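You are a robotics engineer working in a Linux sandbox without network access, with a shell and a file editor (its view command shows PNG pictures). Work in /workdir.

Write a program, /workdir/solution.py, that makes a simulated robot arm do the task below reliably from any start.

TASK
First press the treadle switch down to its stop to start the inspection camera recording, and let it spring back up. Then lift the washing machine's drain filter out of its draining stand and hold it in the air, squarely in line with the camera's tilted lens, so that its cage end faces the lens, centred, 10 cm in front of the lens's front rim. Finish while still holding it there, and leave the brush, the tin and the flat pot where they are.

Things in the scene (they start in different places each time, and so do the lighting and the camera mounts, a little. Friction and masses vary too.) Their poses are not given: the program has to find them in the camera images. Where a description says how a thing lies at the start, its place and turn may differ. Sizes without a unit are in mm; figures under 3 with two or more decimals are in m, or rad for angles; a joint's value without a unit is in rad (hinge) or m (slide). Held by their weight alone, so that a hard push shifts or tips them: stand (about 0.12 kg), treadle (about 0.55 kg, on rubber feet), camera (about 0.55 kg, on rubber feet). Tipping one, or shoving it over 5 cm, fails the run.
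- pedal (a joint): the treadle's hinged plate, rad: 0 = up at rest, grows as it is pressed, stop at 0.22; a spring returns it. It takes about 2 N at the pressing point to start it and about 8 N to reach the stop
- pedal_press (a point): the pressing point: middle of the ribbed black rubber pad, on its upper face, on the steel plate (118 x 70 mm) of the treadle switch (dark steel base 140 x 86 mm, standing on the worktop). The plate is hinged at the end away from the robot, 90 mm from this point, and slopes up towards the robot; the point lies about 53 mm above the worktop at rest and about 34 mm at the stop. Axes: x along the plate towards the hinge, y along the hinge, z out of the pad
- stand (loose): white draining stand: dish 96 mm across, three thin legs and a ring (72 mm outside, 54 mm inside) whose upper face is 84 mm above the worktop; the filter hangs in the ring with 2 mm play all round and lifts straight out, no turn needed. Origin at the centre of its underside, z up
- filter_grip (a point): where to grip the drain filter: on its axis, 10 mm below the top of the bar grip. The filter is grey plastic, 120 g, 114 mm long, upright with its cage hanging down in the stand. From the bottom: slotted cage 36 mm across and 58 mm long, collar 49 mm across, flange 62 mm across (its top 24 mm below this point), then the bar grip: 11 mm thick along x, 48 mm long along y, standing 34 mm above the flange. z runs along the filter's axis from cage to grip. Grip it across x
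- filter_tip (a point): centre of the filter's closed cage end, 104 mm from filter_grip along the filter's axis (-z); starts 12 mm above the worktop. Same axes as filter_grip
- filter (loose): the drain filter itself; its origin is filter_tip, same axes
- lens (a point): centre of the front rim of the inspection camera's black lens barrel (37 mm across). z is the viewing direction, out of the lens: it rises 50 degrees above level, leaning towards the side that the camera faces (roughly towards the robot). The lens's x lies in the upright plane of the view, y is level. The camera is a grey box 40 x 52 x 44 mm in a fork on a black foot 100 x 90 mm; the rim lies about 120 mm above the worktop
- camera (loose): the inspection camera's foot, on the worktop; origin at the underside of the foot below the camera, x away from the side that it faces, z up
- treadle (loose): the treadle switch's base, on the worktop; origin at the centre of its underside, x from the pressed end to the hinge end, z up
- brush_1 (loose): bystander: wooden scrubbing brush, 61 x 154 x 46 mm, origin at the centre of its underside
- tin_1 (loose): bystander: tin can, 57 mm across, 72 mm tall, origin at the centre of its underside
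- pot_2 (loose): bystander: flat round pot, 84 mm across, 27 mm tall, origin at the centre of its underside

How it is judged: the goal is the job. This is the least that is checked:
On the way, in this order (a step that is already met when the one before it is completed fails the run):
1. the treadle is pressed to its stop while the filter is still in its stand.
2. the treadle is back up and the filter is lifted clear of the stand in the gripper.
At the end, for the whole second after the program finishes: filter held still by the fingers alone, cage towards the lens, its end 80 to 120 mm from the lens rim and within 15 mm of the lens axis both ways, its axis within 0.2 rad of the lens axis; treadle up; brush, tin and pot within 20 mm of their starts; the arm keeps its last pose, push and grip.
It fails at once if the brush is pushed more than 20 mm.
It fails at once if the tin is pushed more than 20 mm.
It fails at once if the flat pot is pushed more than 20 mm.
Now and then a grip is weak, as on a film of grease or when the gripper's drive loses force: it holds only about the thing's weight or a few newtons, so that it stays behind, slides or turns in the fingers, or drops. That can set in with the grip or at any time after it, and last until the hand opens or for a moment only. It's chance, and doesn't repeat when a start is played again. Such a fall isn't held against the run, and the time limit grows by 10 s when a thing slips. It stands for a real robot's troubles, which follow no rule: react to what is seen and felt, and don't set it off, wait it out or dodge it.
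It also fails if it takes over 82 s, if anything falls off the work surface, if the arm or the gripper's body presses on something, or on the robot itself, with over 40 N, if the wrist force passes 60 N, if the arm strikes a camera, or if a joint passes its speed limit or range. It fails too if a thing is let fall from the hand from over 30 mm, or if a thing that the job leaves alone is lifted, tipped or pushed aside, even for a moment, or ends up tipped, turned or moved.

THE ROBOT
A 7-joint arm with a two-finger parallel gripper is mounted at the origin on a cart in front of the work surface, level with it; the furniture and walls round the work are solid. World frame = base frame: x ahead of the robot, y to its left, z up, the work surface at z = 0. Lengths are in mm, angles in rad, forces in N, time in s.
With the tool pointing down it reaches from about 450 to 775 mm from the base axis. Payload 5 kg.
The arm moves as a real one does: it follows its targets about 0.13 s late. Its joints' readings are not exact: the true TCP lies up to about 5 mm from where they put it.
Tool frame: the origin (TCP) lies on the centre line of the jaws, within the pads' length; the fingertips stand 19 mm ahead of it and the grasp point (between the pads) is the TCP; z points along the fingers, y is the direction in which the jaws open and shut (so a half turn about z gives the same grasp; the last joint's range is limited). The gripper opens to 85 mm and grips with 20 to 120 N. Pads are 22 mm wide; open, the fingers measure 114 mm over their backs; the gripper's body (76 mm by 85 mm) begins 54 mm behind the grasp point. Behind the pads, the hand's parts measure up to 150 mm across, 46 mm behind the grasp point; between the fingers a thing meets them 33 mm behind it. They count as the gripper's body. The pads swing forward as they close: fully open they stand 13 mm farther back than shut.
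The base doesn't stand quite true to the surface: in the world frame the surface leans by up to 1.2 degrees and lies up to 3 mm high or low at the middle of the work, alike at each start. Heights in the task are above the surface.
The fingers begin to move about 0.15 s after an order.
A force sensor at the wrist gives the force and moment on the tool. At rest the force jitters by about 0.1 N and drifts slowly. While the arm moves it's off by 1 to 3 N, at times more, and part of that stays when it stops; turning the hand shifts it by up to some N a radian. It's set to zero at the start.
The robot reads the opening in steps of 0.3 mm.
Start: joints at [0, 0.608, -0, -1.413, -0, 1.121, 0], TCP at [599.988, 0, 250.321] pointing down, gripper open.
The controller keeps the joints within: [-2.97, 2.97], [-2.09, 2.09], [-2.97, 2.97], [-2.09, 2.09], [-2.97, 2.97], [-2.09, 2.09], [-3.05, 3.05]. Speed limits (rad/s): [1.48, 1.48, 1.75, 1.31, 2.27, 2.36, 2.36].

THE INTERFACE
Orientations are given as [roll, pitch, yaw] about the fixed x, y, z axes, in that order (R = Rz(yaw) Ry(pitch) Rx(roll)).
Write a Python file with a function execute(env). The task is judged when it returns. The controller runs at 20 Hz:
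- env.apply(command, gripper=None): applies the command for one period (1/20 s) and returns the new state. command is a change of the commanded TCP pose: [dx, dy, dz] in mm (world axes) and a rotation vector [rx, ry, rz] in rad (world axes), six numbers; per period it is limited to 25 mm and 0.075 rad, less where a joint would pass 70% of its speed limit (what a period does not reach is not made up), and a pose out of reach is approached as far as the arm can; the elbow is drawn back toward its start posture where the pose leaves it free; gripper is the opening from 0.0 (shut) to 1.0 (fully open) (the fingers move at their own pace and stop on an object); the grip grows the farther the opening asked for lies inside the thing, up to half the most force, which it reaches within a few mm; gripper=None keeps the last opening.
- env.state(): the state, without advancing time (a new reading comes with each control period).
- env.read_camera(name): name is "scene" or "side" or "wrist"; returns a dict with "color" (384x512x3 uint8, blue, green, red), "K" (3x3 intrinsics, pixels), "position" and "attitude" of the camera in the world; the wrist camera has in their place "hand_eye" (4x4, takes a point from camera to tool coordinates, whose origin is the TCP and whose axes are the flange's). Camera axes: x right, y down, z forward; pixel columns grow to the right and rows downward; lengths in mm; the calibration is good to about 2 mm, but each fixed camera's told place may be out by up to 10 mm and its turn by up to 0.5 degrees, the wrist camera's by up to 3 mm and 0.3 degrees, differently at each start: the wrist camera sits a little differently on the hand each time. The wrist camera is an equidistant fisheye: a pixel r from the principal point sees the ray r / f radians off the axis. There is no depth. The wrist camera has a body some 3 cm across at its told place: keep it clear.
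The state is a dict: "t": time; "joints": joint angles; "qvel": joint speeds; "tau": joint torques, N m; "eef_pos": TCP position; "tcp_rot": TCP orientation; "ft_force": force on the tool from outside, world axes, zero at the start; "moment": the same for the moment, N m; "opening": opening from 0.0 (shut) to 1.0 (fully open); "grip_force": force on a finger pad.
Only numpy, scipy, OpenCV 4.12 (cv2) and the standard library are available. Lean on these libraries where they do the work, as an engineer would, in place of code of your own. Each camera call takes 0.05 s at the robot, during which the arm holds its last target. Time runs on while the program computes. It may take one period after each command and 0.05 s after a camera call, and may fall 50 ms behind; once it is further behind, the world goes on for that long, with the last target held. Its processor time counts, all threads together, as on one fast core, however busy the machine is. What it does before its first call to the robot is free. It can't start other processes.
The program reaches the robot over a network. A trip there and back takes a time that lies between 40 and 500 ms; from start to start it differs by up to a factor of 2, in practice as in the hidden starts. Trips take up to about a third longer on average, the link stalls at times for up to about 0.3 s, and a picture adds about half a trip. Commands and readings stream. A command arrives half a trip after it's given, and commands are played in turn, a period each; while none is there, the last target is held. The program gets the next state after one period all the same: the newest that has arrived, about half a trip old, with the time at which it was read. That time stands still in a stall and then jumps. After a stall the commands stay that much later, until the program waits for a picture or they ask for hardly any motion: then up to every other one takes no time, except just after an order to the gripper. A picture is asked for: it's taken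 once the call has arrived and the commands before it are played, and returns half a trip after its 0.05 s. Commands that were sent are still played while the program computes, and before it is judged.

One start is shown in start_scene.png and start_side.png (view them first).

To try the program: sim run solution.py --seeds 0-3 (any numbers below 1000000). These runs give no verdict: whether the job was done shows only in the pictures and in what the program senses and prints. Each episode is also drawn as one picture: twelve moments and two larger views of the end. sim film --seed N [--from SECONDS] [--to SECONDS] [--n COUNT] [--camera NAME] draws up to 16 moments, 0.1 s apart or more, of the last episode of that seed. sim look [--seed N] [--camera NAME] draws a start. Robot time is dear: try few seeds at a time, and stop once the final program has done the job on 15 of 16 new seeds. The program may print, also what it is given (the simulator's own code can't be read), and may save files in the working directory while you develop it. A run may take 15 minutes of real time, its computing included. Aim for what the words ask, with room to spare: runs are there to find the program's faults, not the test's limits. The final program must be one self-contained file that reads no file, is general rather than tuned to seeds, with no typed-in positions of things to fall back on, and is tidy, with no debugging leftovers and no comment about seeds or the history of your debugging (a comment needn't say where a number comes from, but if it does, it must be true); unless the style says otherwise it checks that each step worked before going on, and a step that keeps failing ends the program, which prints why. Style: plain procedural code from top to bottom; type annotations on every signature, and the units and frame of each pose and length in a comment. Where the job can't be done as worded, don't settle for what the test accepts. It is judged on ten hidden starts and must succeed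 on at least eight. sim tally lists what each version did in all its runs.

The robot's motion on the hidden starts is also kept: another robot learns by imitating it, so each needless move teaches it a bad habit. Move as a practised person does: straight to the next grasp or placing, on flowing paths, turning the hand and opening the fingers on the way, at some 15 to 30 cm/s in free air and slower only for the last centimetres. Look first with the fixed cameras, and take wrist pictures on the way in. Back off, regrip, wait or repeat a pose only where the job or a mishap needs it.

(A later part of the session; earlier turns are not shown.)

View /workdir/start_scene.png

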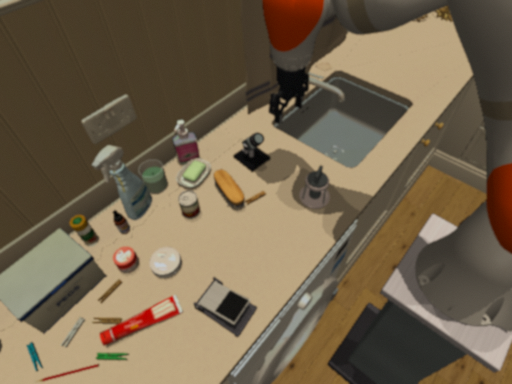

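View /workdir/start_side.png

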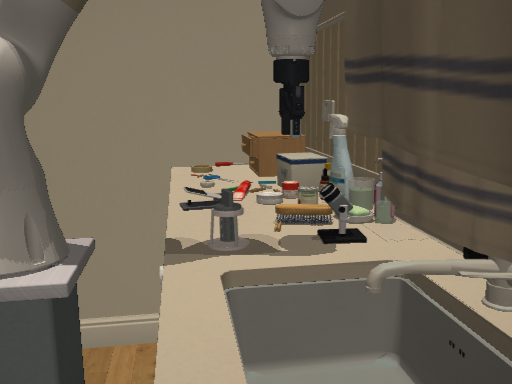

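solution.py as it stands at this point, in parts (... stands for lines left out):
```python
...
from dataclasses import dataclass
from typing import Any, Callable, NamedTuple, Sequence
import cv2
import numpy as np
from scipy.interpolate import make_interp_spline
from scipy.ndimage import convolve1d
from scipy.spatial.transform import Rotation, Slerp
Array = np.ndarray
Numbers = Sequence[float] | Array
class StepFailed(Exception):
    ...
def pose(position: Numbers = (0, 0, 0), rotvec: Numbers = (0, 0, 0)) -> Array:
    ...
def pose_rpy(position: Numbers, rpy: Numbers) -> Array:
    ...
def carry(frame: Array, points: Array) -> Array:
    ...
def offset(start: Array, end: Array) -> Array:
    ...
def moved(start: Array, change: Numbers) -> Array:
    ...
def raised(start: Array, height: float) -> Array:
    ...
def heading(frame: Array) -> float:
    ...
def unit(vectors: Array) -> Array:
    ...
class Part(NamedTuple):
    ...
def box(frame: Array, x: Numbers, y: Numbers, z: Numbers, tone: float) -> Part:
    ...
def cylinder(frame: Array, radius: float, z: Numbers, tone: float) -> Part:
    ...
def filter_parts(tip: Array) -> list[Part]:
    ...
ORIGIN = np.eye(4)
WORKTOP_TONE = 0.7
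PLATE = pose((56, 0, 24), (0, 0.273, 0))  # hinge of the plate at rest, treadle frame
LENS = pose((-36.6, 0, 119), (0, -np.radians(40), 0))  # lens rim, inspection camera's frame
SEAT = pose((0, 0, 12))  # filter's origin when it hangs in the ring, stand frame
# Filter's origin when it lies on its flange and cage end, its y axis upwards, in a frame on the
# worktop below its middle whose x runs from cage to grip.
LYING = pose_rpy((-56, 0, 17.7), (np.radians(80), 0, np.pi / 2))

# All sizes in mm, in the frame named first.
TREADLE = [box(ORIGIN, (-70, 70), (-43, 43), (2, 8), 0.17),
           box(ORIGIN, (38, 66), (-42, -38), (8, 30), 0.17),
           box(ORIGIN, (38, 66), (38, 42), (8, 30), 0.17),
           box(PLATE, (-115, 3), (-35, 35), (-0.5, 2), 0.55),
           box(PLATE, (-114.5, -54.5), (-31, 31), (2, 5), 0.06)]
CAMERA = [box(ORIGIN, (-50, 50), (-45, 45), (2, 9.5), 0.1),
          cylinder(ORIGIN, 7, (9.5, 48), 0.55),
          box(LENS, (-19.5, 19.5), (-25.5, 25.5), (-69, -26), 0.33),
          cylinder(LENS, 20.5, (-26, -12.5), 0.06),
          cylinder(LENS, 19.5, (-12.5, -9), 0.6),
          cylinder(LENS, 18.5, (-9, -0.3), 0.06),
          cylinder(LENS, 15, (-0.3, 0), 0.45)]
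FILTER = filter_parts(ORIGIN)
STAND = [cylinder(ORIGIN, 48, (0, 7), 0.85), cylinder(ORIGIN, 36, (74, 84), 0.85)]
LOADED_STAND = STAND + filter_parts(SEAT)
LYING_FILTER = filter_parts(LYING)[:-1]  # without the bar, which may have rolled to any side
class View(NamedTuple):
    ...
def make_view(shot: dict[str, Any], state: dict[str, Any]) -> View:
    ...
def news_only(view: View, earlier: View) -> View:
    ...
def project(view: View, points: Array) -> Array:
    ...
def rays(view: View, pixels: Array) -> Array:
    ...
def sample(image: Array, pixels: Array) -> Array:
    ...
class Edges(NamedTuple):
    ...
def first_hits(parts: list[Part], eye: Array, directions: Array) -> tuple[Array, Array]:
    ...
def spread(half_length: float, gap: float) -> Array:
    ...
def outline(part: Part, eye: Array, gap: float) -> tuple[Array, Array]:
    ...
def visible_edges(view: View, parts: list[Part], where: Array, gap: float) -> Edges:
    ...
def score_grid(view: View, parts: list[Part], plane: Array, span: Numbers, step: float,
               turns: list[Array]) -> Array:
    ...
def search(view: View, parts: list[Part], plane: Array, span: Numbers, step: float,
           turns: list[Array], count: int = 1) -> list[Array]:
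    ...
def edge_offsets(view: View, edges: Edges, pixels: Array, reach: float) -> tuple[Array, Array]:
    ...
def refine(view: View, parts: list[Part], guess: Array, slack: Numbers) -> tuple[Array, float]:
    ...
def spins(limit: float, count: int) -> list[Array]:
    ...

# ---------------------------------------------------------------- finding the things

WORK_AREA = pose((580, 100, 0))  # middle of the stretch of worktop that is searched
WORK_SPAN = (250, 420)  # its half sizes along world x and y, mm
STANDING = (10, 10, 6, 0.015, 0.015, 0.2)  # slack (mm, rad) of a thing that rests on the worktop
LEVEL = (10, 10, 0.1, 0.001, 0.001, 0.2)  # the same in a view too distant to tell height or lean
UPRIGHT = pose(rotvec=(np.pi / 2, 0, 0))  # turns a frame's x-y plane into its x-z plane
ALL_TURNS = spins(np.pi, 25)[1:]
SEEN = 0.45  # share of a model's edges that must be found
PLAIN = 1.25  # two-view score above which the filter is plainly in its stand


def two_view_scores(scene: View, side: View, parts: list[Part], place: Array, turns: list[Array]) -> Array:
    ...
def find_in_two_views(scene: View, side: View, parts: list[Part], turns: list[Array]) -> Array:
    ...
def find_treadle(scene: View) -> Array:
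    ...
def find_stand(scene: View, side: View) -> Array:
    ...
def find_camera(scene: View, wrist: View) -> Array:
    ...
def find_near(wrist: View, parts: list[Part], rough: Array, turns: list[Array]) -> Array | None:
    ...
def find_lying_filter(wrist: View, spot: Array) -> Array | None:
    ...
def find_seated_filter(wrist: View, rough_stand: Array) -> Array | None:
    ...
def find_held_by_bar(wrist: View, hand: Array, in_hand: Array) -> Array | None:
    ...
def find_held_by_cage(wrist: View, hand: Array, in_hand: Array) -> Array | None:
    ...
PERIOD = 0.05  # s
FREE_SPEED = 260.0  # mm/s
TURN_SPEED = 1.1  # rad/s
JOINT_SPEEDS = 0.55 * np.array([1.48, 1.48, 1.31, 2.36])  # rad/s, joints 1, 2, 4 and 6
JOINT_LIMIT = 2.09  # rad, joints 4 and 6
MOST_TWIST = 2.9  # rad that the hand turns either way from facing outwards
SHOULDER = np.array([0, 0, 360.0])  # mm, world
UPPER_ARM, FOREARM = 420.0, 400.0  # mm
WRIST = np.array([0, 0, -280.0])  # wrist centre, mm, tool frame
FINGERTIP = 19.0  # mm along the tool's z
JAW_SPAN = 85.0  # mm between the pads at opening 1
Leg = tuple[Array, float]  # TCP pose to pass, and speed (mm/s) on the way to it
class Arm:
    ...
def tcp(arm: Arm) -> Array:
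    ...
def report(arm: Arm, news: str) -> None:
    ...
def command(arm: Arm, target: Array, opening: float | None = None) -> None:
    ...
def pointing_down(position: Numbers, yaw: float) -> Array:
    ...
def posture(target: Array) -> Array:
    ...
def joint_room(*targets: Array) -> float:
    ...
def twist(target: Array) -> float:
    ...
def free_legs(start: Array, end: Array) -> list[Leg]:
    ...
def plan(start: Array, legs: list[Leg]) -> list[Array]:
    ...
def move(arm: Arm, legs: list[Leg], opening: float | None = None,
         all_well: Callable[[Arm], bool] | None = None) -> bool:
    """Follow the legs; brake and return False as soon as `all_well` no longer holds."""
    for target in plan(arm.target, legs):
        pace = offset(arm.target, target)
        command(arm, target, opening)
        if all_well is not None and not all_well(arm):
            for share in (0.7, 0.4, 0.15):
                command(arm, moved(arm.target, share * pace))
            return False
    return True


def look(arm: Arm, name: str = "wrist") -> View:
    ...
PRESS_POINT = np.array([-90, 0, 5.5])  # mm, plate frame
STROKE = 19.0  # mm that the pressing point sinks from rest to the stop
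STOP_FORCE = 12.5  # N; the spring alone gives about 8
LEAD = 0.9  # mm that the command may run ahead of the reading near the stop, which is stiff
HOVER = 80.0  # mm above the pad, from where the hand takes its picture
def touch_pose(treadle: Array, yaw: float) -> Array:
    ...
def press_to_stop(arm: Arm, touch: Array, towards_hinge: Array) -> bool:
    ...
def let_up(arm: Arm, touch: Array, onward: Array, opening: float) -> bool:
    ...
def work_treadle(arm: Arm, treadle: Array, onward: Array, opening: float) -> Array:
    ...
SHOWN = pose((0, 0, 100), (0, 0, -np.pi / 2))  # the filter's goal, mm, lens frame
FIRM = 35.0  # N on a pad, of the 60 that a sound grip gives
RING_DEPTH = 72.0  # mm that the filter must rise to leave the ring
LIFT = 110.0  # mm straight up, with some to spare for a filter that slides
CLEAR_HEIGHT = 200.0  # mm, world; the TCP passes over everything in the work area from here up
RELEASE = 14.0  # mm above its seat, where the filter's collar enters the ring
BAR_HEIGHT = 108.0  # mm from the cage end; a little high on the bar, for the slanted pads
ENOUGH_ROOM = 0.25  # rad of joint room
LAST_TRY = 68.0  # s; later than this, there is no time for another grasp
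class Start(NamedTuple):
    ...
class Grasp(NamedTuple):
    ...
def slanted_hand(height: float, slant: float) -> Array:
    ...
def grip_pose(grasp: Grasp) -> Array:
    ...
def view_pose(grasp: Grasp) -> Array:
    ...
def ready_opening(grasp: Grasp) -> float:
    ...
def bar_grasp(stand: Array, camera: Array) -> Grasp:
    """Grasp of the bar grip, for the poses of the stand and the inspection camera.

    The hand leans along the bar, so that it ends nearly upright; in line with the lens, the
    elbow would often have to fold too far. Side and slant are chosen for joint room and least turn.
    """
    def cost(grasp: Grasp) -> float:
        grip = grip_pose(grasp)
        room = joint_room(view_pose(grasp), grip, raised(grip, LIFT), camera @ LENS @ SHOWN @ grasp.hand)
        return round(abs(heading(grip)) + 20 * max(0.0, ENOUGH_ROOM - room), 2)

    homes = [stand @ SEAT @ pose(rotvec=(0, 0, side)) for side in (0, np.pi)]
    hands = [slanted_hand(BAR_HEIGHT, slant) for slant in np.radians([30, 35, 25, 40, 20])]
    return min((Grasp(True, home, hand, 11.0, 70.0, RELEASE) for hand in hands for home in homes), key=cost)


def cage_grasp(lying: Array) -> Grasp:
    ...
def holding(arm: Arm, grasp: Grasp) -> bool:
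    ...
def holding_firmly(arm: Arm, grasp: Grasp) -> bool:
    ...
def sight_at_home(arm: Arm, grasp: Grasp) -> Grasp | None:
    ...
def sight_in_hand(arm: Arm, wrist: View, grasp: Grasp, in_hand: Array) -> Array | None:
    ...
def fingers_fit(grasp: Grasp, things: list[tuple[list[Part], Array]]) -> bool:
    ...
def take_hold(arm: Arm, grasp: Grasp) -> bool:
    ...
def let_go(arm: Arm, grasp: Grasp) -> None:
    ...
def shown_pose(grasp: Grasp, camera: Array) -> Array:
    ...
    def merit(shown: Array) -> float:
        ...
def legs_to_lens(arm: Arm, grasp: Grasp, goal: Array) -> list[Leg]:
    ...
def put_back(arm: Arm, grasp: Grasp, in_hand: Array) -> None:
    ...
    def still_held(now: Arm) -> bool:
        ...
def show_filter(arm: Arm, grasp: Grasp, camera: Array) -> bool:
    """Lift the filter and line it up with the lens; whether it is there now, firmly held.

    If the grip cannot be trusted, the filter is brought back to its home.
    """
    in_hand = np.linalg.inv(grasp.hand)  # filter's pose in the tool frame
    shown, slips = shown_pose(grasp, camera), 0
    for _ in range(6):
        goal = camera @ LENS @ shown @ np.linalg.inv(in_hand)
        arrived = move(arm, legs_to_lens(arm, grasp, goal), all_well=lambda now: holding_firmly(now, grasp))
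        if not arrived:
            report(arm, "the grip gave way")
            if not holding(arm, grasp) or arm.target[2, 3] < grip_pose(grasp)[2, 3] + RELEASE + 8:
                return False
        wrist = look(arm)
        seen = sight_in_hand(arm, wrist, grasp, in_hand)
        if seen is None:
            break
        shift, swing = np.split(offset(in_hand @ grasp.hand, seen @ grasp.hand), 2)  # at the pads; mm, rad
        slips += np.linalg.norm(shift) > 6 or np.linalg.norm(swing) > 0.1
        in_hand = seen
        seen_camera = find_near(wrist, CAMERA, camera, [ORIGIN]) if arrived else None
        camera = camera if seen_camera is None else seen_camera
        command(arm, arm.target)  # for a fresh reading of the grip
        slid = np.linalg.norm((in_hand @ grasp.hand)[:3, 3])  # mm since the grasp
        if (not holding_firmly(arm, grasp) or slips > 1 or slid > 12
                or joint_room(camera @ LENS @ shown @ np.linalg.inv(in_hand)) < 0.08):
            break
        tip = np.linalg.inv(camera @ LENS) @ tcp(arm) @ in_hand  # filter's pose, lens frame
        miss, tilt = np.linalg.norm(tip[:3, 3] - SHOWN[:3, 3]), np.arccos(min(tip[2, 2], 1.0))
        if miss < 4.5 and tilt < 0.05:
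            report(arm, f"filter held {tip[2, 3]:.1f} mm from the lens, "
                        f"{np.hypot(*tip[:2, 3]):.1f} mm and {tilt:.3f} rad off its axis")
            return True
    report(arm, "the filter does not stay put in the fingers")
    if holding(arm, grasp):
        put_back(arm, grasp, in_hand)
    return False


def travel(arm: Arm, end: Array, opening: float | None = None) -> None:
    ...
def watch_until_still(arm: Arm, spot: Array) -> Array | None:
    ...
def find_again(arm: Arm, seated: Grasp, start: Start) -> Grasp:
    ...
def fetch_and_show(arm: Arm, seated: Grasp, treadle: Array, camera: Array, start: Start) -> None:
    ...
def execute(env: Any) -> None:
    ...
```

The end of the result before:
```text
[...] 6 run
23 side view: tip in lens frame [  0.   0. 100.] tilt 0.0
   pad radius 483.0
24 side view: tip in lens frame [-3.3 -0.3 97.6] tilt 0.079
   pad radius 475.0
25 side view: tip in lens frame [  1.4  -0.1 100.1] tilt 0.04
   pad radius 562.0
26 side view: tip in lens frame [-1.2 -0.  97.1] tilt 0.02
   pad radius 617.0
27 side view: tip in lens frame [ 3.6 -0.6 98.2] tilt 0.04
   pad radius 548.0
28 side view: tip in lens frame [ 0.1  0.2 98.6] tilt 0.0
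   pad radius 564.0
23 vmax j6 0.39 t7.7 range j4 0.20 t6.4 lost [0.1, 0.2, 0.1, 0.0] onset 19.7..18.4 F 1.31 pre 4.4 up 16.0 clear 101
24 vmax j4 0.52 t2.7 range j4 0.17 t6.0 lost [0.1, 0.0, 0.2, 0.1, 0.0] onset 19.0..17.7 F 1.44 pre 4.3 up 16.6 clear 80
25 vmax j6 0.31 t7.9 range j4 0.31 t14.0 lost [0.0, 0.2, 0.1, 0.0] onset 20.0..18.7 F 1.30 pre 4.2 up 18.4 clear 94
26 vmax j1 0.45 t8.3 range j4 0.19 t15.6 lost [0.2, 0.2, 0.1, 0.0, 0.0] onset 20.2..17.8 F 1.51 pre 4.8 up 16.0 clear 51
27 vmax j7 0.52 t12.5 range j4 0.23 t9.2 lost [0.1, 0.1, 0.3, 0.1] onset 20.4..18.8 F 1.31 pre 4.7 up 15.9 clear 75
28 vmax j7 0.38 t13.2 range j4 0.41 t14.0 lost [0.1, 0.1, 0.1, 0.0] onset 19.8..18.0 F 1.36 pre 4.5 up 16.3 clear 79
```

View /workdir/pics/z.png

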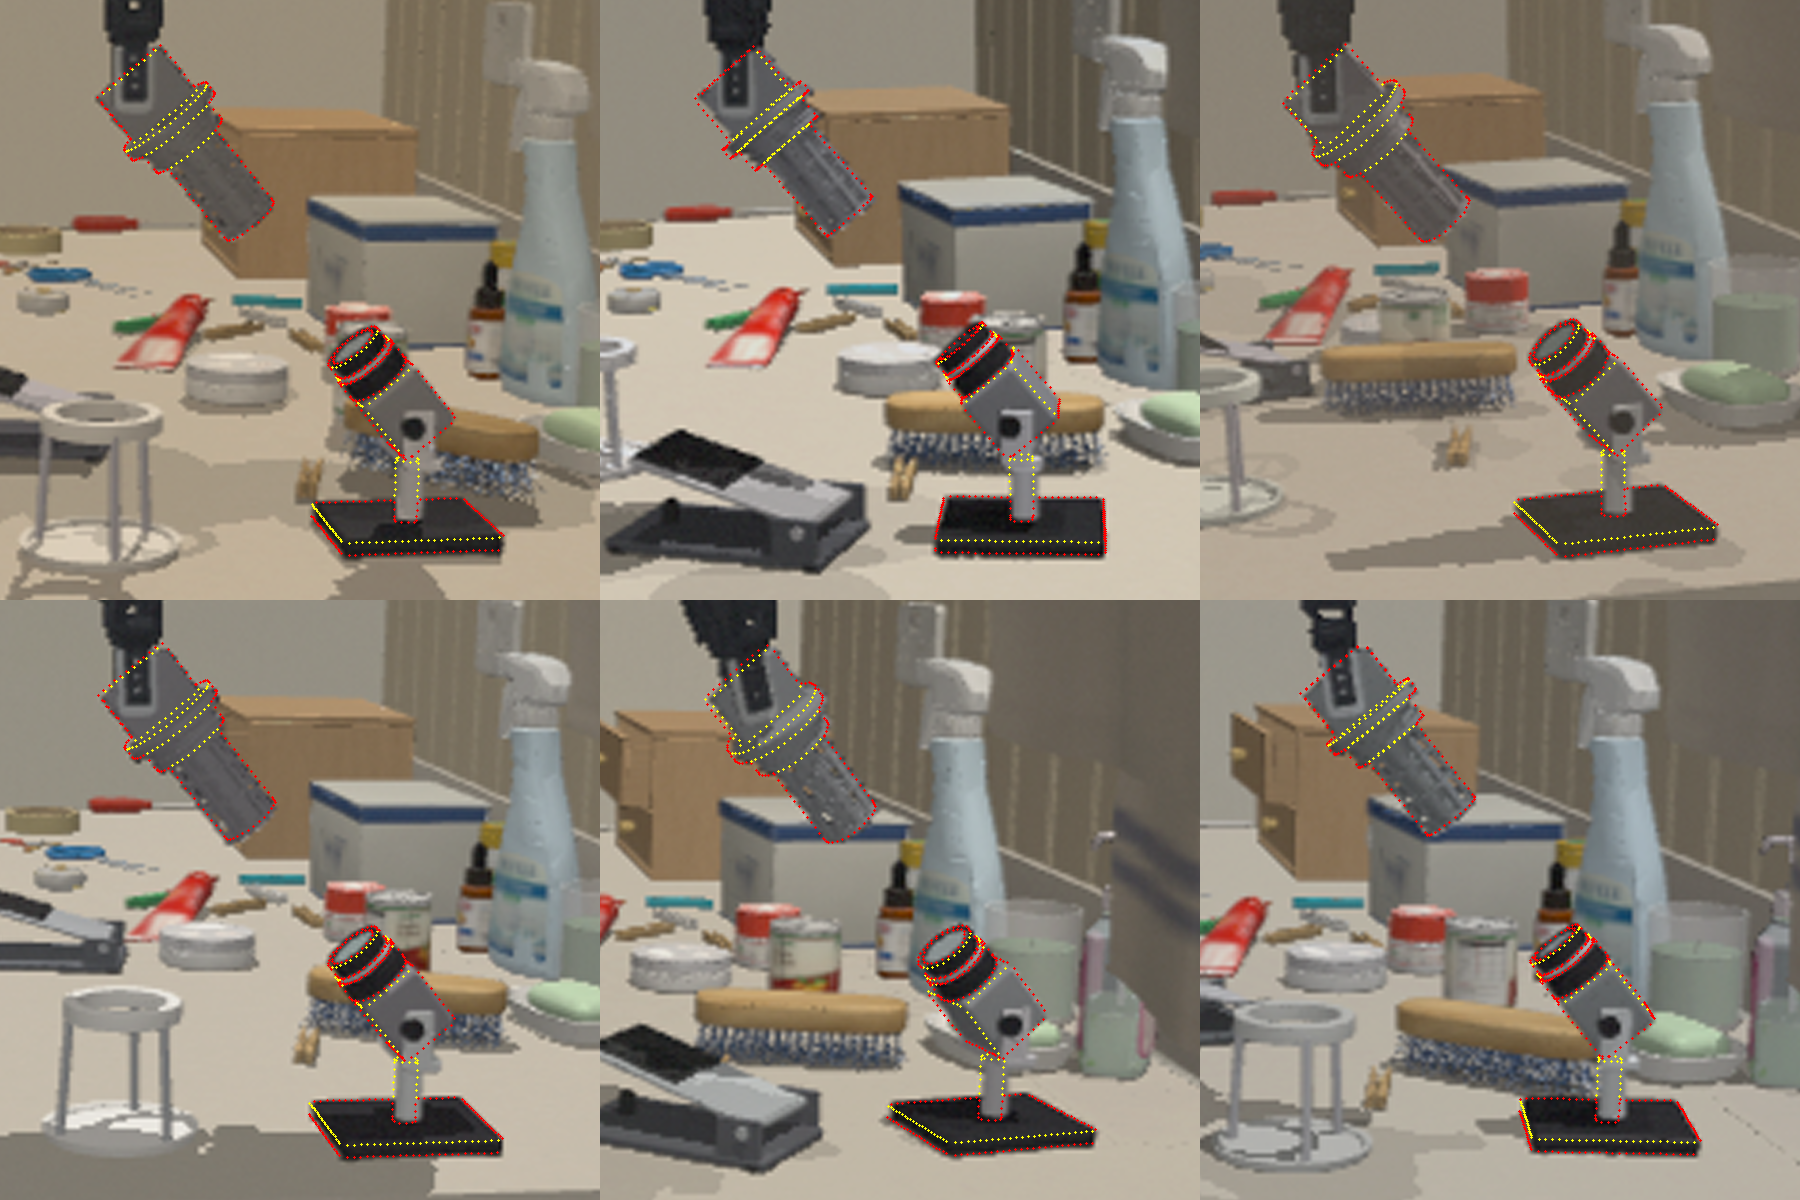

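```bash
cd /workdir; python - <<'E'
s=open('solution.py').read()
def rep(a,b):
    global s
    assert s.count(a)==1,(s.count(a),a); s=s.replace(a,b)
rep('''        miss, tilt = np.linalg.norm(tip[:3, 3] - SHOWN[:3, 3]), np.arccos(min(tip[2, 2], 1.0))
        if miss < 4.5 and tilt < 0.05:
            report(arm, f"filter held {tip[2, 3]:.1f} mm from the lens, "
                        f"{np.hypot(*tip[:2, 3]):.1f} mm and {tilt:.3f} rad off its axis")''','''        gap, aside, tilt = tip[2, 3], np.hypot(*tip[:2, 3]), np.arccos(min(tip[2, 2], 1.0))  # mm, mm, rad
        if abs(gap - SHOWN[2, 3]) < 6 and aside < 5 and tilt < 0.05:
            report(arm, f"filter held {gap:.1f} mm from the lens, {aside:.1f} mm and {tilt:.3f} rad off its axis")''')
rep('''# All sizes in mm, in the frame named first.''','''# Sizes in mm, in the frame that each part names first; ORIGIN is the thing's own frame.''')
rep('''    def cost(grasp: Grasp) -> float:
        grip = grip_pose(grasp)''','''    def cost(grasp: Grasp) -> float:  # rad; rounded, so that of equals the first slant wins
        grip = grip_pose(grasp)''')
rep('''    """Follow the legs; brake and return False as soon as `all_well` no longer holds."""''','''    """Follow the legs; brake and return False as soon as `all_well` no longer holds."""''')
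rep('''UPRIGHT = pose(rotvec=(np.pi / 2, 0, 0))  # turns a frame's x-y plane into its x-z plane''','''UPRIGHT = pose(rotvec=(np.pi / 2, 0, 0))  # a frame whose x-y plane is its parent's x-z plane''')
open('solution.py','w').write(s)
E
awk 'length>120{print FILENAME": "FNR": "length}' solution.py; sed -n '/finding the things/,$p' solution.py
```

```text
# ---------------------------------------------------------------- finding the things

WORK_AREA = pose((580, 100, 0))  # middle of the stretch of worktop that is searched
WORK_SPAN = (250, 420)  # its half sizes along world x and y, mm
STANDING = (10, 10, 6, 0.015, 0.015, 0.2)  # slack (mm, rad) of a thing that rests on the worktop
LEVEL = (10, 10, 0.1, 0.001, 0.001, 0.2)  # the same in a view too distant to tell height or lean
UPRIGHT = pose(rotvec=(np.pi / 2, 0, 0))  # a frame whose x-y plane is its parent's x-z plane
ALL_TURNS = spins(np.pi, 25)[1:]
SEEN = 0.45  # share of a model's edges that must be found
PLAIN = 1.25  # two-view score above which the filter is plainly in its stand


def two_view_scores(scene: View, side: View, parts: list[Part], place: Array, turns: list[Array]) -> Array:
    """Score of each turn of a thing at about the pose `place`, summed over the fixed cameras."""
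    wall = pose(place[:3, 3]) @ UPRIGHT  # faces the side camera, whose picture may be offset in it
    in_wall = [np.linalg.inv(wall) @ place @ turn for turn in turns]
    return (score_grid(scene, parts, place, (6, 6), 1.5, turns).max((1, 2))
            + score_grid(side, parts, wall, (36, 36), 2, in_wall).max((1, 2)))


def find_in_two_views(scene: View, side: View, parts: list[Part], turns: list[Array]) -> Array:
    """Rough pose of a thing: of the scene picture's best places, the one the side picture backs."""
    places = search(scene, parts, WORK_AREA, WORK_SPAN, 4, turns, count=4)
    return max(places, key=lambda place: two_view_scores(scene, side, parts, place, [ORIGIN])[0])


def find_treadle(scene: View) -> Array:
    """Rough pose of the treadle."""
    guess = search(scene, TREADLE, WORK_AREA, WORK_SPAN, 4, spins(1.2, 13))[0]
    treadle, found = refine(scene, TREADLE, guess, LEVEL)
    if found < SEEN:
        raise StepFailed("the treadle is not to be seen")
    return treadle


def find_stand(scene: View, side: View) -> Array:
    """Rough pose of the stand with the filter in it, turned like the filter."""
    place = find_in_two_views(scene, side, LOADED_STAND[:-1], [ORIGIN])
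    turns = spins(np.radians(85), 18)
    return place @ turns[two_view_scores(scene, side, LOADED_STAND, place, turns).argmax()]


def find_camera(scene: View, wrist: View) -> Array:
    """Pose of the inspection camera: from the wrist picture, or else roughly from the scene's."""
    below_wrist = pose((*wrist.frame[:2, 3], 0))
    for view, area, span, slack in ((wrist, below_wrist, (152, 200), STANDING),
                                    (scene, WORK_AREA, WORK_SPAN, LEVEL)):
        guess = search(view, CAMERA, area, span, 4, spins(0.8, 11))[0]
        camera, found = refine(view, CAMERA, guess, slack)
        if found > SEEN:
            return camera
    raise StepFailed("the inspection camera is not to be seen")


def find_near(wrist: View, parts: list[Part], rough: Array, turns: list[Array]) -> Array | None:
    """Exact pose of a thing on the worktop near the pose `rough`, if it is there."""
    level = pose(rough[:3, 3], (0, 0, heading(rough)))
    where, found = refine(wrist, parts, search(wrist, parts, level, (36, 36), 2, turns)[0], STANDING)
    return where if found > SEEN else None


def find_lying_filter(wrist: View, spot: Array) -> Array | None:
    """Pose on the worktop of a fallen filter within some 15 cm of `spot` (mm, world), if any."""
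    guesses = search(wrist, LYING_FILTER, pose((*spot[:2], 0)), (160, 160), 4, ALL_TURNS, count=3)
    lying, found = max((refine(wrist, LYING_FILTER, guess, STANDING) for guess in guesses), key=lambda fit: fit[1])
    return lying if found > SEEN + 0.1 else None  # so few edges are easily matched by chance


def find_seated_filter(wrist: View, rough_stand: Array) -> Array | None:
    """Exact pose of the stand, turned like the filter, if the filter hangs in it."""
    stand = find_near(wrist, LOADED_STAND, rough_stand, spins(0.5, 9))
    if stand is None or refine(wrist, FILTER, stand @ SEAT, (1, 1, 1, 0.01, 0.01, 0.05))[1] < SEEN:
        return None
    return stand


def find_held_by_bar(wrist: View, hand: Array, in_hand: Array) -> Array | None:
    """Filter's pose in the tool frame, which was `in_hand` before it may have slid or swung.

    `hand` is the TCP pose of the picture.
    """
    swings = [turn @ UPRIGHT.T @ in_hand for turn in spins(0.9, 19)]
    guesses = [hand @ in_hand]
    for sideways in (-2, 0, 2):  # mm along the jaws, by which the wrist camera may sit off
        guesses += search(wrist, FILTER, hand @ pose((0, sideways, 0)) @ UPRIGHT, (20, 20), 2, swings)
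    fits = [refine(wrist, FILTER, guess, (3, 6, 6, 0.1, 0.03, 0.01)) for guess in guesses]
    held, found = max(fits, key=lambda fit: fit[1])
    if found < SEEN:
        return None
    return np.linalg.inv(hand) @ (held if found > fits[0][1] + 0.05 else fits[0][0])


def find_held_by_cage(wrist: View, hand: Array, in_hand: Array) -> Array | None:
    """Like `find_held_by_bar`, but the hand hides all but the cage: only small moves are followed."""
    held, found = refine(wrist, FILTER[:1], hand @ in_hand, (3, 1, 4, 0.02, 0.02, 0.01))
    return np.linalg.inv(hand) @ held if found > SEEN else None


# ---------------------------------------------------------------- moving the arm

PERIOD = 0.05  # s
FREE_SPEED = 260.0  # mm/s
TURN_SPEED = 1.1  # rad/s
JOINT_SPEEDS = 0.55 * np.array([1.48, 1.48, 1.31, 2.36])  # rad/s, joints 1, 2, 4 and 6
JOINT_LIMIT = 2.09  # rad, joints 4 and 6
MOST_TWIST = 2.9  # rad that the hand turns either way from facing outwards
SHOULDER = np.array([0, 0, 360.0])  # mm, world
UPPER_ARM, FOREARM = 420.0, 400.0  # mm
WRIST = np.array([0, 0, -280.0])  # wrist centre, mm, tool frame
FINGERTIP = 19.0  # mm along the tool's z
JAW_SPAN = 85.0  # mm between the pads at opening 1

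Leg = tuple[Array, float]  # TCP pose to pass, and speed (mm/s) on the way to it


@dataclass
class Arm:
    env: Any
    target: Array  # commanded TCP pose
    state: dict[str, Any]  # newest reading


def tcp(arm: Arm) -> Array:
    """Measured TCP pose."""
    return pose_rpy(arm.state["eef_pos"], arm.state["tcp_rot"])


def report(arm: Arm, news: str) -> None:
    """Print a line with the robot's time."""
    print(f"{arm.state['t']:.1f} s: {news}")


def command(arm: Arm, target: Array, opening: float | None = None) -> None:
    """Send a TCP pose for one period."""
    arm.state = arm.env.apply(offset(arm.target, target), opening)
    arm.target = target


def pointing_down(position: Numbers, yaw: float) -> Array:
    """TCP pose at a position (mm) with the fingers straight down, turned by `yaw` (rad)."""
    return pose_rpy(position, (np.pi, 0, yaw))


def posture(target: Array) -> Array:
    """Joints 1 and 2 and the bends of joints 4 and 6 (rad) for a TCP pose, with the elbow up."""
    x, y, z = carry(target, WRIST) - SHOULDER  # mm, world axes
    swing = np.arctan2(y, x)
    stretch = (x * x + y * y + z * z - UPPER_ARM ** 2 - FOREARM ** 2) / (2 * UPPER_ARM * FOREARM)
    elbow = np.arccos(np.clip(stretch, -1, 1))
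    lean = np.arctan2(np.hypot(x, y), z) - np.arctan2(FOREARM * np.sin(elbow), UPPER_ARM + FOREARM * np.cos(elbow))
    forearm = pose_rpy((0, 0, 0), (0, lean + elbow, swing))[:3, 2]
    return np.array([swing, lean, elbow, np.arccos(np.clip(forearm @ target[:3, 2], -1, 1))])


def joint_room(*targets: Array) -> float:
    """Least room (rad) that the TCP poses leave elbow and wrist to their limits or to straightness."""
    elbow, wrist = np.array([posture(target)[2:] for target in targets]).T
    return float(np.min([JOINT_LIMIT - elbow, JOINT_LIMIT - wrist, elbow - 0.55, wrist - 0.2]))


def twist(target: Array) -> float:
    """Turn (rad) of the hand about the upright, from facing away from the robot's base."""
    return heading(pose(rotvec=(0, 0, -posture(target)[0])) @ target)


def free_legs(start: Array, end: Array) -> list[Leg]:
    """Straight way between two TCP poses that turns the hand within its last joint's range."""
    if abs(twist(end) - twist(start)) < 2.6:
        return [(end, FREE_SPEED)]
    middle = (start[:3, 3] + end[:3, 3]) / 2  # mm, world
    yaw = np.arctan2(middle[1], middle[0]) + (twist(start) + twist(end)) / 2
    return [(pointing_down(middle, yaw), FREE_SPEED), (end, FREE_SPEED)]


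def plan(start: Array, legs: list[Leg]) -> list[Array]:
    """TCP poses, one per period, through the legs, with rounded corners and gentle ends."""
    knots, times, joints = [start], [0.0], posture(start)
    for end, speed in legs:
        piece = offset(knots[-1], end) / 6
        for _ in range(6):
            knots.append(moved(knots[-1], piece))
            before, joints = joints, posture(knots[-1])
            times.append(times[-1] + max(np.linalg.norm(piece[:3]) / speed, np.linalg.norm(piece[3:]) / TURN_SPEED,
                                         (np.abs(joints - before) / JOINT_SPEEDS).max(), 1e-3))
    knots = np.array(knots)
    ticks = np.clip(PERIOD * np.arange(-3, np.ceil(times[-1] / PERIOD) + 5), 0, times[-1])
    path = np.tile(ORIGIN, (len(ticks), 1, 1))
    path[:, :3, :3] = Slerp(times, Rotation.from_matrix(knots[:, :3, :3]))(ticks).as_matrix()
    path[:, :3, 3] = make_interp_spline(times, knots[:, :3, 3], k=1)(ticks)
    window = np.hanning(11)[1:-1]
    path = convolve1d(path, window / window.sum(), axis=0, mode="nearest")
    path[:, :3, :3] = Rotation.from_matrix(path[:, :3, :3]).as_matrix()
    return list(path)


def move(arm: Arm, legs: list[Leg], opening: float | None = None,
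         all_well: Callable[[Arm], bool] | None = None) -> bool:
    """Follow the legs; brake and return False as soon as `all_well` no longer holds."""
    for target in plan(arm.target, legs):
        pace = offset(arm.target, target)
        command(arm, target, opening)
        if all_well is not None and not all_well(arm):
            for share in (0.7, 0.4, 0.15):
                command(arm, moved(arm.target, share * pace))
            return False
    return True


def look(arm: Arm, name: str = "wrist") -> View:
    """Take a picture once the arm has caught up with its target."""
    for _ in range(2):
        command(arm, arm.target)
    shot = arm.env.read_camera(name)
    arm.state = arm.env.state()
    if np.abs(arm.state["qvel"]).max() < 0.02:
        arm.target = tcp(arm)  # forget any motion that the controller's limits cut off
    return make_view(shot, arm.state)


# ---------------------------------------------------------------- pressing the treadle

PRESS_POINT = np.array([-90, 0, 5.5])  # mm, plate frame
STROKE = 19.0  # mm that the pressing point sinks from rest to the stop
STOP_FORCE = 12.5  # N; the spring alone gives about 8
LEAD = 0.9  # mm that the command may run ahead of the reading near the stop, which is stiff
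HOVER = 80.0  # mm above the pad, from where the hand takes its picture


def touch_pose(treadle: Array, yaw: float) -> Array:
    """TCP pose, turned by `yaw` (rad), at which the shut fingertips' edge meets the pressing point."""
    skew = yaw - heading(treadle)
    edge = 11 * abs(np.cos(skew)) + 6 * abs(np.sin(skew))  # mm from the tips' middle to that edge
    return pointing_down(carry(treadle @ PLATE, PRESS_POINT) + edge * treadle[:3, 0] + (0, 0, FINGERTIP), yaw)


def press_to_stop(arm: Arm, touch: Array, towards_hinge: Array) -> bool:
    """Come down through the TCP pose `touch` and press on; whether the stop was felt.

    Readings come late, so the command goes no lower than the stop can lie, judged from where
    the fingers were last free, and past that only LEAD ahead of the reading.
    All heights are the TCP's, in mm, world frame; `towards_hinge` is a world direction.
    """
    start, start_z, touch_z = arm.target, arm.target[2, 3], touch[2, 3]
    over_pad = offset(start, touch) * (1, 1, 0, 1, 1, 1)
    height, free_z, contact_z = start_z, touch_z + 8, None
    speed, rest_force = 0.0, arm.state["ft_force"][2]
    for _ in range(int(10 / PERIOD)):
        z, pad_force = arm.state["eef_pos"][2], 2 * arm.state["grip_force"]
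        push = arm.state["ft_force"][2] - rest_force
        if contact_z is None and pad_force > 0.4 and z < free_z:
            contact_z = max((z + free_z) / 2, free_z - 0.7)
        if contact_z is not None and min(push, pad_force) > STOP_FORCE and z < contact_z - STROKE + 4:
            return True
        if push > 2.5 * STOP_FORCE or z < touch_z - STROKE - 10:
            return False
        if contact_z is None:
            free_z = min(free_z, z)
            floor = free_z - STROKE
        else:
            floor = min(contact_z - STROKE - 0.4, z - LEAD)
        speed = min(speed + 40, 190, 26 + 4 * max(0.0, height - touch_z - 5), 8 * max(0.0, height - floor))
        height -= speed * PERIOD
        share = np.clip((start_z - height) / (start_z - touch_z - 12), 0, 1)
        arc = -0.2 * max(0.0, touch_z - height) * towards_hinge  # the pad swings out as it sinks
        command(arm, moved(start, over_pad * share * (2 - share) + (*arc[:2], height - start_z, 0, 0, 0)), 0.0)
    return False


def let_up(arm: Arm, touch: Array, onward: Array, opening: float) -> bool:
    """Rise through the TCP pose `touch` and go on to `onward`; whether the plate rose with the tips."""
    clear = moved(raised(touch, HOVER), 0.15 * offset(touch, onward) * (1, 1, 0, 1, 1, 1))
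    followed = True
    for target in plan(arm.target, [(touch, 80), (raised(touch, 25), 170), (clear, FREE_SPEED), (onward, FREE_SPEED)]):
        command(arm, target, opening if target[2, 3] > touch[2, 3] + 30 else None)
        if arm.state["eef_pos"][2] < touch[2, 3] - STROKE / 2 and arm.state["grip_force"] < 0.1:
            followed = False
    return followed


def work_treadle(arm: Arm, treadle: Array, onward: Array, opening: float) -> Array:
    """Press the treadle, let it up, and go on to the TCP pose `onward`; the treadle's exact pose."""
    yaw, trouble = heading(onward) / 2, ""
    for _ in range(3):
        move(arm, [(raised(touch_pose(treadle, yaw), HOVER), FREE_SPEED)], 0.0)
        seen = find_near(look(arm), TREADLE, treadle, spins(0.1, 3))
        if seen is None:
            trouble = "the treadle is not to be seen from above"
            treadle = find_treadle(look(arm, "scene"))
            continue
        treadle, touch = seen, touch_pose(seen, yaw)
        if not press_to_stop(arm, touch, treadle[:3, 0]):
            trouble = "the treadle's stop was not felt"
        elif not let_up(arm, touch, onward, opening):
            trouble = "the treadle did not spring back"
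        else:
            report(arm, "treadle pressed to its stop and back up")
            return treadle
        report(arm, trouble)
    raise StepFailed(trouble)


# ---------------------------------------------------------------- handling the filter

SHOWN = pose((0, 0, 100), (0, 0, -np.pi / 2))  # the filter's goal, mm, lens frame
FIRM = 35.0  # N on a pad, of the 60 that a sound grip gives
RING_DEPTH = 72.0  # mm that the filter must rise to leave the ring
LIFT = 110.0  # mm straight up, with some to spare for a filter that slides
CLEAR_HEIGHT = 200.0  # mm, world; the TCP passes over everything in the work area from here up
RELEASE = 14.0  # mm above its seat, where the filter's collar enters the ring
BAR_HEIGHT = 108.0  # mm from the cage end; a little high on the bar, for the slanted pads
ENOUGH_ROOM = 0.25  # rad of joint room
LAST_TRY = 68.0  # s; later than this, there is no time for another grasp


class Start(NamedTuple):
    hand: Array  # TCP pose at the start
    scene: View
    side: View


class Grasp(NamedTuple):
    in_stand: bool  # by the bar out of the stand, or else by the cage off the worktop
    home: Array  # pose of the filter where it rests
    hand: Array  # TCP pose in the filter's frame
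    width: float  # mm between the pads
    stand_off: float  # mm back along the fingers, from where the hand takes its picture
    release: float  # mm above `home` at which the filter is let go if it must be put back


def slanted_hand(height: float, slant: float) -> Array:
    """TCP pose in the filter's frame: `height` (mm) up its axis, leaning `slant` (rad) to its y."""
    return pose((0, 0, height), (-slant, 0, 0)) @ pointing_down((0, 0, 0), np.pi / 2)


def grip_pose(grasp: Grasp) -> Array:
    """TCP pose at which the fingers shut."""
    return grasp.home @ grasp.hand


def view_pose(grasp: Grasp) -> Array:
    """TCP pose for the picture on the way in."""
    return grip_pose(grasp) @ pose((0, 0, -grasp.stand_off))


def ready_opening(grasp: Grasp) -> float:
    """Opening (0 to 1) with room on both sides of the filter."""
    return (grasp.width + 27) / JAW_SPAN


def bar_grasp(stand: Array, camera: Array) -> Grasp:
    """Grasp of the bar grip, for the poses of the stand and the inspection camera.

    The hand leans along the bar, so that it ends nearly upright; in line with the lens, the
    elbow would often have to fold too far. Side and slant are chosen for joint room and least turn.
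    """
    def cost(grasp: Grasp) -> float:  # rad; rounded, so that of equals the first slant wins
        grip = grip_pose(grasp)
        room = joint_room(view_pose(grasp), grip, raised(grip, LIFT), camera @ LENS @ SHOWN @ grasp.hand)
        return round(abs(heading(grip)) + 20 * max(0.0, ENOUGH_ROOM - room), 2)

    homes = [stand @ SEAT @ pose(rotvec=(0, 0, side)) for side in (0, np.pi)]
    hands = [slanted_hand(BAR_HEIGHT, slant) for slant in np.radians([30, 35, 25, 40, 20])]
    return min((Grasp(True, home, hand, 11.0, 70.0, RELEASE) for hand in hands for home in homes), key=cost)


def cage_grasp(lying: Array) -> Grasp:
    """Grasp from above round the cage of a fallen filter; `lying` is its pose on the worktop."""
    hand = pose((0, 5, 0)) @ slanted_hand(38.0, np.radians(75))
    turn = twist(lying @ LYING @ hand)
    within_range = pose(rotvec=(0, 0, np.clip(turn, -MOST_TWIST, MOST_TWIST) - turn))
    return Grasp(False, lying @ within_range @ LYING, hand, 36.0, 140.0, 5.0)


def holding(arm: Arm, grasp: Grasp) -> bool:
    """Whether the pads touch something as thick as the filter."""
    return abs(arm.state["opening"] * JAW_SPAN - grasp.width) < 3 and arm.state["grip_force"] > 0.2


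def holding_firmly(arm: Arm, grasp: Grasp) -> bool:
    """Whether the pads are on the filter with a sound force."""
    return holding(arm, grasp) and arm.state["grip_force"] > FIRM


def sight_at_home(arm: Arm, grasp: Grasp) -> Grasp | None:
    """The grasp made exact by the wrist camera, if the filter lies about where expected."""
    if grasp.in_stand:
        stand = find_seated_filter(look(arm), grasp.home @ np.linalg.inv(SEAT))
        return None if stand is None else grasp._replace(home=stand @ SEAT)
    lying = find_near(look(arm), LYING_FILTER, grasp.home @ np.linalg.inv(LYING), spins(0.3, 5))
    return None if lying is None else cage_grasp(lying)


def sight_in_hand(arm: Arm, wrist: View, grasp: Grasp, in_hand: Array) -> Array | None:
    """Filter's pose in the tool frame, last known as `in_hand`, if it is still between the pads."""
    find = find_held_by_bar if grasp.in_stand else find_held_by_cage
    return find(wrist, tcp(arm), in_hand) if holding(arm, grasp) else None


def fingers_fit(grasp: Grasp, things: list[tuple[list[Part], Array]]) -> bool:
    """Whether the open fingertips can come down clear of the things, given as models and poses."""
    inner = ready_opening(grasp) * JAW_SPAN / 2  # mm
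    corners = [(x, side * y, FINGERTIP) for x in (-11, 0, 11) for y in (inner, inner + 8) for side in (-1, 1)]
    for parts, where in things:
        hand = np.linalg.inv(where) @ grip_pose(grasp)  # TCP pose in the thing's frame
        source = carry(hand, np.array([0, 0, -1000.0]))  # far behind the hand; mm, thing's frame
        lines = carry(hand, np.array(corners)) - source
        if (first_hits(parts, source, unit(lines))[0] < np.linalg.norm(lines, axis=1)).any():
            return False
    return True


def take_hold(arm: Arm, grasp: Grasp) -> bool:
    """Go in along the fingers and shut them; whether they hold the filter firmly."""
    grip, rest_force = grip_pose(grasp), arm.state["ft_force"]
    legs = [(grip, 70.0)]
    if np.linalg.norm(offset(arm.target, grip)[:3]) > 45:
        legs.insert(0, (grip @ pose((0, 0, -0.4 * grasp.stand_off)), 150.0))
    if not move(arm, legs, ready_opening(grasp), lambda a: np.linalg.norm(a.state["ft_force"] - rest_force) < 12):
        report(arm, "the hand met something on its way in")
        move(arm, [(view_pose(grasp), 150.0)])
        return False
    shut_at = np.inf  # s
    for _ in range(int(2.5 / PERIOD)):
        command(arm, arm.target, 0.0)
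        if holding_firmly(arm, grasp):
            return True
        if arm.state["opening"] * JAW_SPAN < grasp.width + 3:
            shut_at = min(shut_at, arm.state["t"])
        if arm.state["t"] > shut_at + 0.3:
            break
    report(arm, "the fingers got no firm hold")
    return False


def let_go(arm: Arm, grasp: Grasp) -> None:
    """Open the fingers until they stand clear of the filter."""
    for _ in range(int(2 / PERIOD)):
        command(arm, arm.target, ready_opening(grasp))
        if arm.state["opening"] * JAW_SPAN > grasp.width + 6:
            return
    raise StepFailed("the fingers do not open")


def shown_pose(grasp: Grasp, camera: Array) -> Array:
    """The filter's goal in the lens frame, rolled about the lens axis as little as need be.

    The joints must have room, and the wrist stays on this side of the lens, away from the wall.
    """
    def merit(shown: Array) -> float:
        hand = camera @ LENS @ shown @ grasp.hand
        past_lens = carry(hand, WRIST)[0] - (camera @ LENS)[0, 3]  # mm along the world's x
        return min(joint_room(hand), 0.1) - max(0.0, past_lens) / 1000

    return max((SHOWN @ pose(rotvec=(0, 0, roll)) for roll in (0, 0.4, -0.4, 0.8, -0.8, 1.2, -1.2)), key=merit)


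def legs_to_lens(arm: Arm, grasp: Grasp, goal: Array) -> list[Leg]:
    """Way to the TCP pose `goal`: straight up first, as long as the hand is low."""
    grip_z, z = grip_pose(grasp)[2, 3], arm.target[2, 3]  # mm, world
    rises = ((grip_z + 25, 110.0), (max(grip_z + LIFT, CLEAR_HEIGHT), 220.0))
    legs = [(raised(arm.target, height - z), speed) for height, speed in rises if height > z + 5]
    return legs + free_legs(legs[-1][0] if legs else arm.target, goal)


def put_back(arm: Arm, grasp: Grasp, in_hand: Array) -> None:
    """Bring the filter, at the pose `in_hand` in the tool frame, back to just above its home."""
    def still_held(now: Arm) -> bool:
        return holding(now, grasp)

    height = (tcp(arm) @ in_hand)[2, 3] - grasp.home[2, 3]  # mm
    if height <= RING_DEPTH:
        if height > grasp.release:
            move(arm, [(raised(arm.target, grasp.release - height), 100.0)], all_well=still_held)
        return
    above = raised(grasp.home, max(LIFT, CLEAR_HEIGHT - grip_pose(grasp)[2, 3]))  # filter's pose
    if not move(arm, free_legs(arm.target, above @ np.linalg.inv(in_hand)), all_well=still_held):
        return
    seen = sight_in_hand(arm, look(arm), grasp, in_hand)
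    if seen is not None:
        move(arm, [(raised(grasp.home, height) @ np.linalg.inv(seen), speed)
                   for height, speed in ((RING_DEPTH + 15, 120.0), (grasp.release, 100.0))], all_well=still_held)
    elif holding(arm, grasp):
        raise StepFailed("cannot see how the filter sits in the fingers")


def show_filter(arm: Arm, grasp: Grasp, camera: Array) -> bool:
    """Lift the filter and line it up with the lens; whether it is there now, firmly held.

    If the grip cannot be trusted, the filter is brought back to its home.
    """
    in_hand = np.linalg.inv(grasp.hand)  # filter's pose in the tool frame
    shown, slips = shown_pose(grasp, camera), 0
    for _ in range(6):
        goal = camera @ LENS @ shown @ np.linalg.inv(in_hand)
        arrived = move(arm, legs_to_lens(arm, grasp, goal), all_well=lambda now: holding_firmly(now, grasp))
        if not arrived:
            report(arm, "the grip gave way")
            if not holding(arm, grasp) or arm.target[2, 3] < grip_pose(grasp)[2, 3] + RELEASE + 8:
                return False
        wrist = look(arm)
        seen = sight_in_hand(arm, wrist, grasp, in_hand)
        if seen is None:
            break
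        shift, swing = np.split(offset(in_hand @ grasp.hand, seen @ grasp.hand), 2)  # at the pads; mm, rad
        slips += np.linalg.norm(shift) > 6 or np.linalg.norm(swing) > 0.1
        in_hand = seen
        seen_camera = find_near(wrist, CAMERA, camera, [ORIGIN]) if arrived else None
        camera = camera if seen_camera is None else seen_camera
        command(arm, arm.target)  # for a fresh reading of the grip
        slid = np.linalg.norm((in_hand @ grasp.hand)[:3, 3])  # mm since the grasp
        if (not holding_firmly(arm, grasp) or slips > 1 or slid > 12
                or joint_room(camera @ LENS @ shown @ np.linalg.inv(in_hand)) < 0.08):
            break
        tip = np.linalg.inv(camera @ LENS) @ tcp(arm) @ in_hand  # filter's pose, lens frame
        gap, aside, tilt = tip[2, 3], np.hypot(*tip[:2, 3]), np.arccos(min(tip[2, 2], 1.0))  # mm, mm, rad
        if abs(gap - SHOWN[2, 3]) < 6 and aside < 5 and tilt < 0.05:
            report(arm, f"filter held {gap:.1f} mm from the lens, {aside:.1f} mm and {tilt:.3f} rad off its axis")
            return True
    report(arm, "the filter does not stay put in the fingers")
    if holding(arm, grasp):
        put_back(arm, grasp, in_hand)
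    return False


def travel(arm: Arm, end: Array, opening: float | None = None) -> None:
    """Take the empty hand to a TCP pose, over the top of the things on the worktop."""
    z = arm.target[2, 3]  # mm, world
    legs = [(raised(arm.target, CLEAR_HEIGHT - z), FREE_SPEED)] if z < CLEAR_HEIGHT - 30 else []
    move(arm, legs + free_legs(legs[-1][0] if legs else arm.target, end), opening)


def watch_until_still(arm: Arm, spot: Array) -> Array | None:
    """Pose on the worktop of a filter that fell near `spot` (mm, world), once it stops rolling."""
    last = None
    for _ in range(12):
        if last is None or np.linalg.norm(last[:2, 3] - spot[:2]) > 80:
            spot = spot if last is None else last[:3, 3]
            travel(arm, pointing_down((spot[0] - 60, spot[1], CLEAR_HEIGHT + 30), 0.0), 1.0)
        lying = find_lying_filter(look(arm), spot)
        if lying is None or (last is not None and np.linalg.norm(offset(last, lying)[:2]) < 2):
            return lying
        last = lying
    return None


def find_again(arm: Arm, seated: Grasp, start: Start) -> Grasp:
    """Rough grasp for a filter that the hand has lost: in its stand, or where it fell."""
    for attempt in range(3):
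        if attempt:
            travel(arm, start.hand)  # out of the fixed cameras' way
        scene, side = look(arm, "scene"), look(arm, "side")
        if two_view_scores(scene, side, LOADED_STAND, seated.home @ np.linalg.inv(SEAT), [ORIGIN])[0] > PLAIN:
            return seated
        place = find_in_two_views(news_only(scene, start.scene), news_only(side, start.side), LYING_FILTER, ALL_TURNS)
        lying = watch_until_still(arm, place[:3, 3])
        if lying is not None:
            return cage_grasp(lying)
    raise StepFailed("the filter is neither in its stand nor to be seen on the worktop")


def fetch_and_show(arm: Arm, seated: Grasp, treadle: Array, camera: Array, start: Start) -> None:
    """From the viewing pose of `seated`, take the filter and hold it before the lens.

    After a slip the filter is taken again: where it stayed or was put back, or where it fell.
    """
    grasp, lost = seated, False
    for attempt in range(6):
        if arm.state["t"] > LAST_TRY:
            break
        if lost:
            grasp = find_again(arm, seated, start)
        if joint_room(grip_pose(grasp)) < 0.02:
            raise StepFailed("the filter lies out of reach")
        shift, turn = np.split(offset(arm.target, grip_pose(grasp)), 2)  # mm, rad
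        at_bar = grasp.in_stand and np.linalg.norm(shift) < 45 and np.linalg.norm(turn) < 0.2
        if attempt and not at_bar:
            travel(arm, view_pose(grasp), ready_opening(grasp))
        exact = sight_at_home(arm, grasp)
        if exact is None:
            report(arm, "the filter is not where it was expected")
            lost = True
            continue
        grasp = exact
        if grasp.in_stand:
            seated = grasp
        elif not fingers_fit(grasp, [(TREADLE, treadle), (CAMERA, camera), (STAND, seated.home @ np.linalg.inv(SEAT))]):
            raise StepFailed("the fallen filter lies too close to another thing for the fingers")
        if take_hold(arm, grasp) and show_filter(arm, grasp, camera):
            return
        let_go(arm, grasp)
        lost = np.linalg.norm(offset(arm.target, grip_pose(grasp))[:2]) > 60
    raise StepFailed("the filter could not be brought before the lens")


# ---------------------------------------------------------------- the job

def execute(env: Any) -> None:
    """Look, press the treadle, then hold the filter before the lens."""
    state = env.state()
    arm = Arm(env, pose_rpy(state["eef_pos"], state["tcp_rot"]), state)
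    try:
        scene, side, wrist = (make_view(env.read_camera(name), state) for name in ("scene", "side", "wrist"))
        start = Start(arm.target, scene, side)
        treadle, camera = find_treadle(scene), find_camera(scene, wrist)
        grasp = bar_grasp(find_stand(scene, side), camera)
        treadle = work_treadle(arm, treadle, view_pose(grasp), ready_opening(grasp))
        fetch_and_show(arm, grasp, treadle, camera, start)
    except StepFailed as failure:
        report(arm, f"stopped: {failure}")
```

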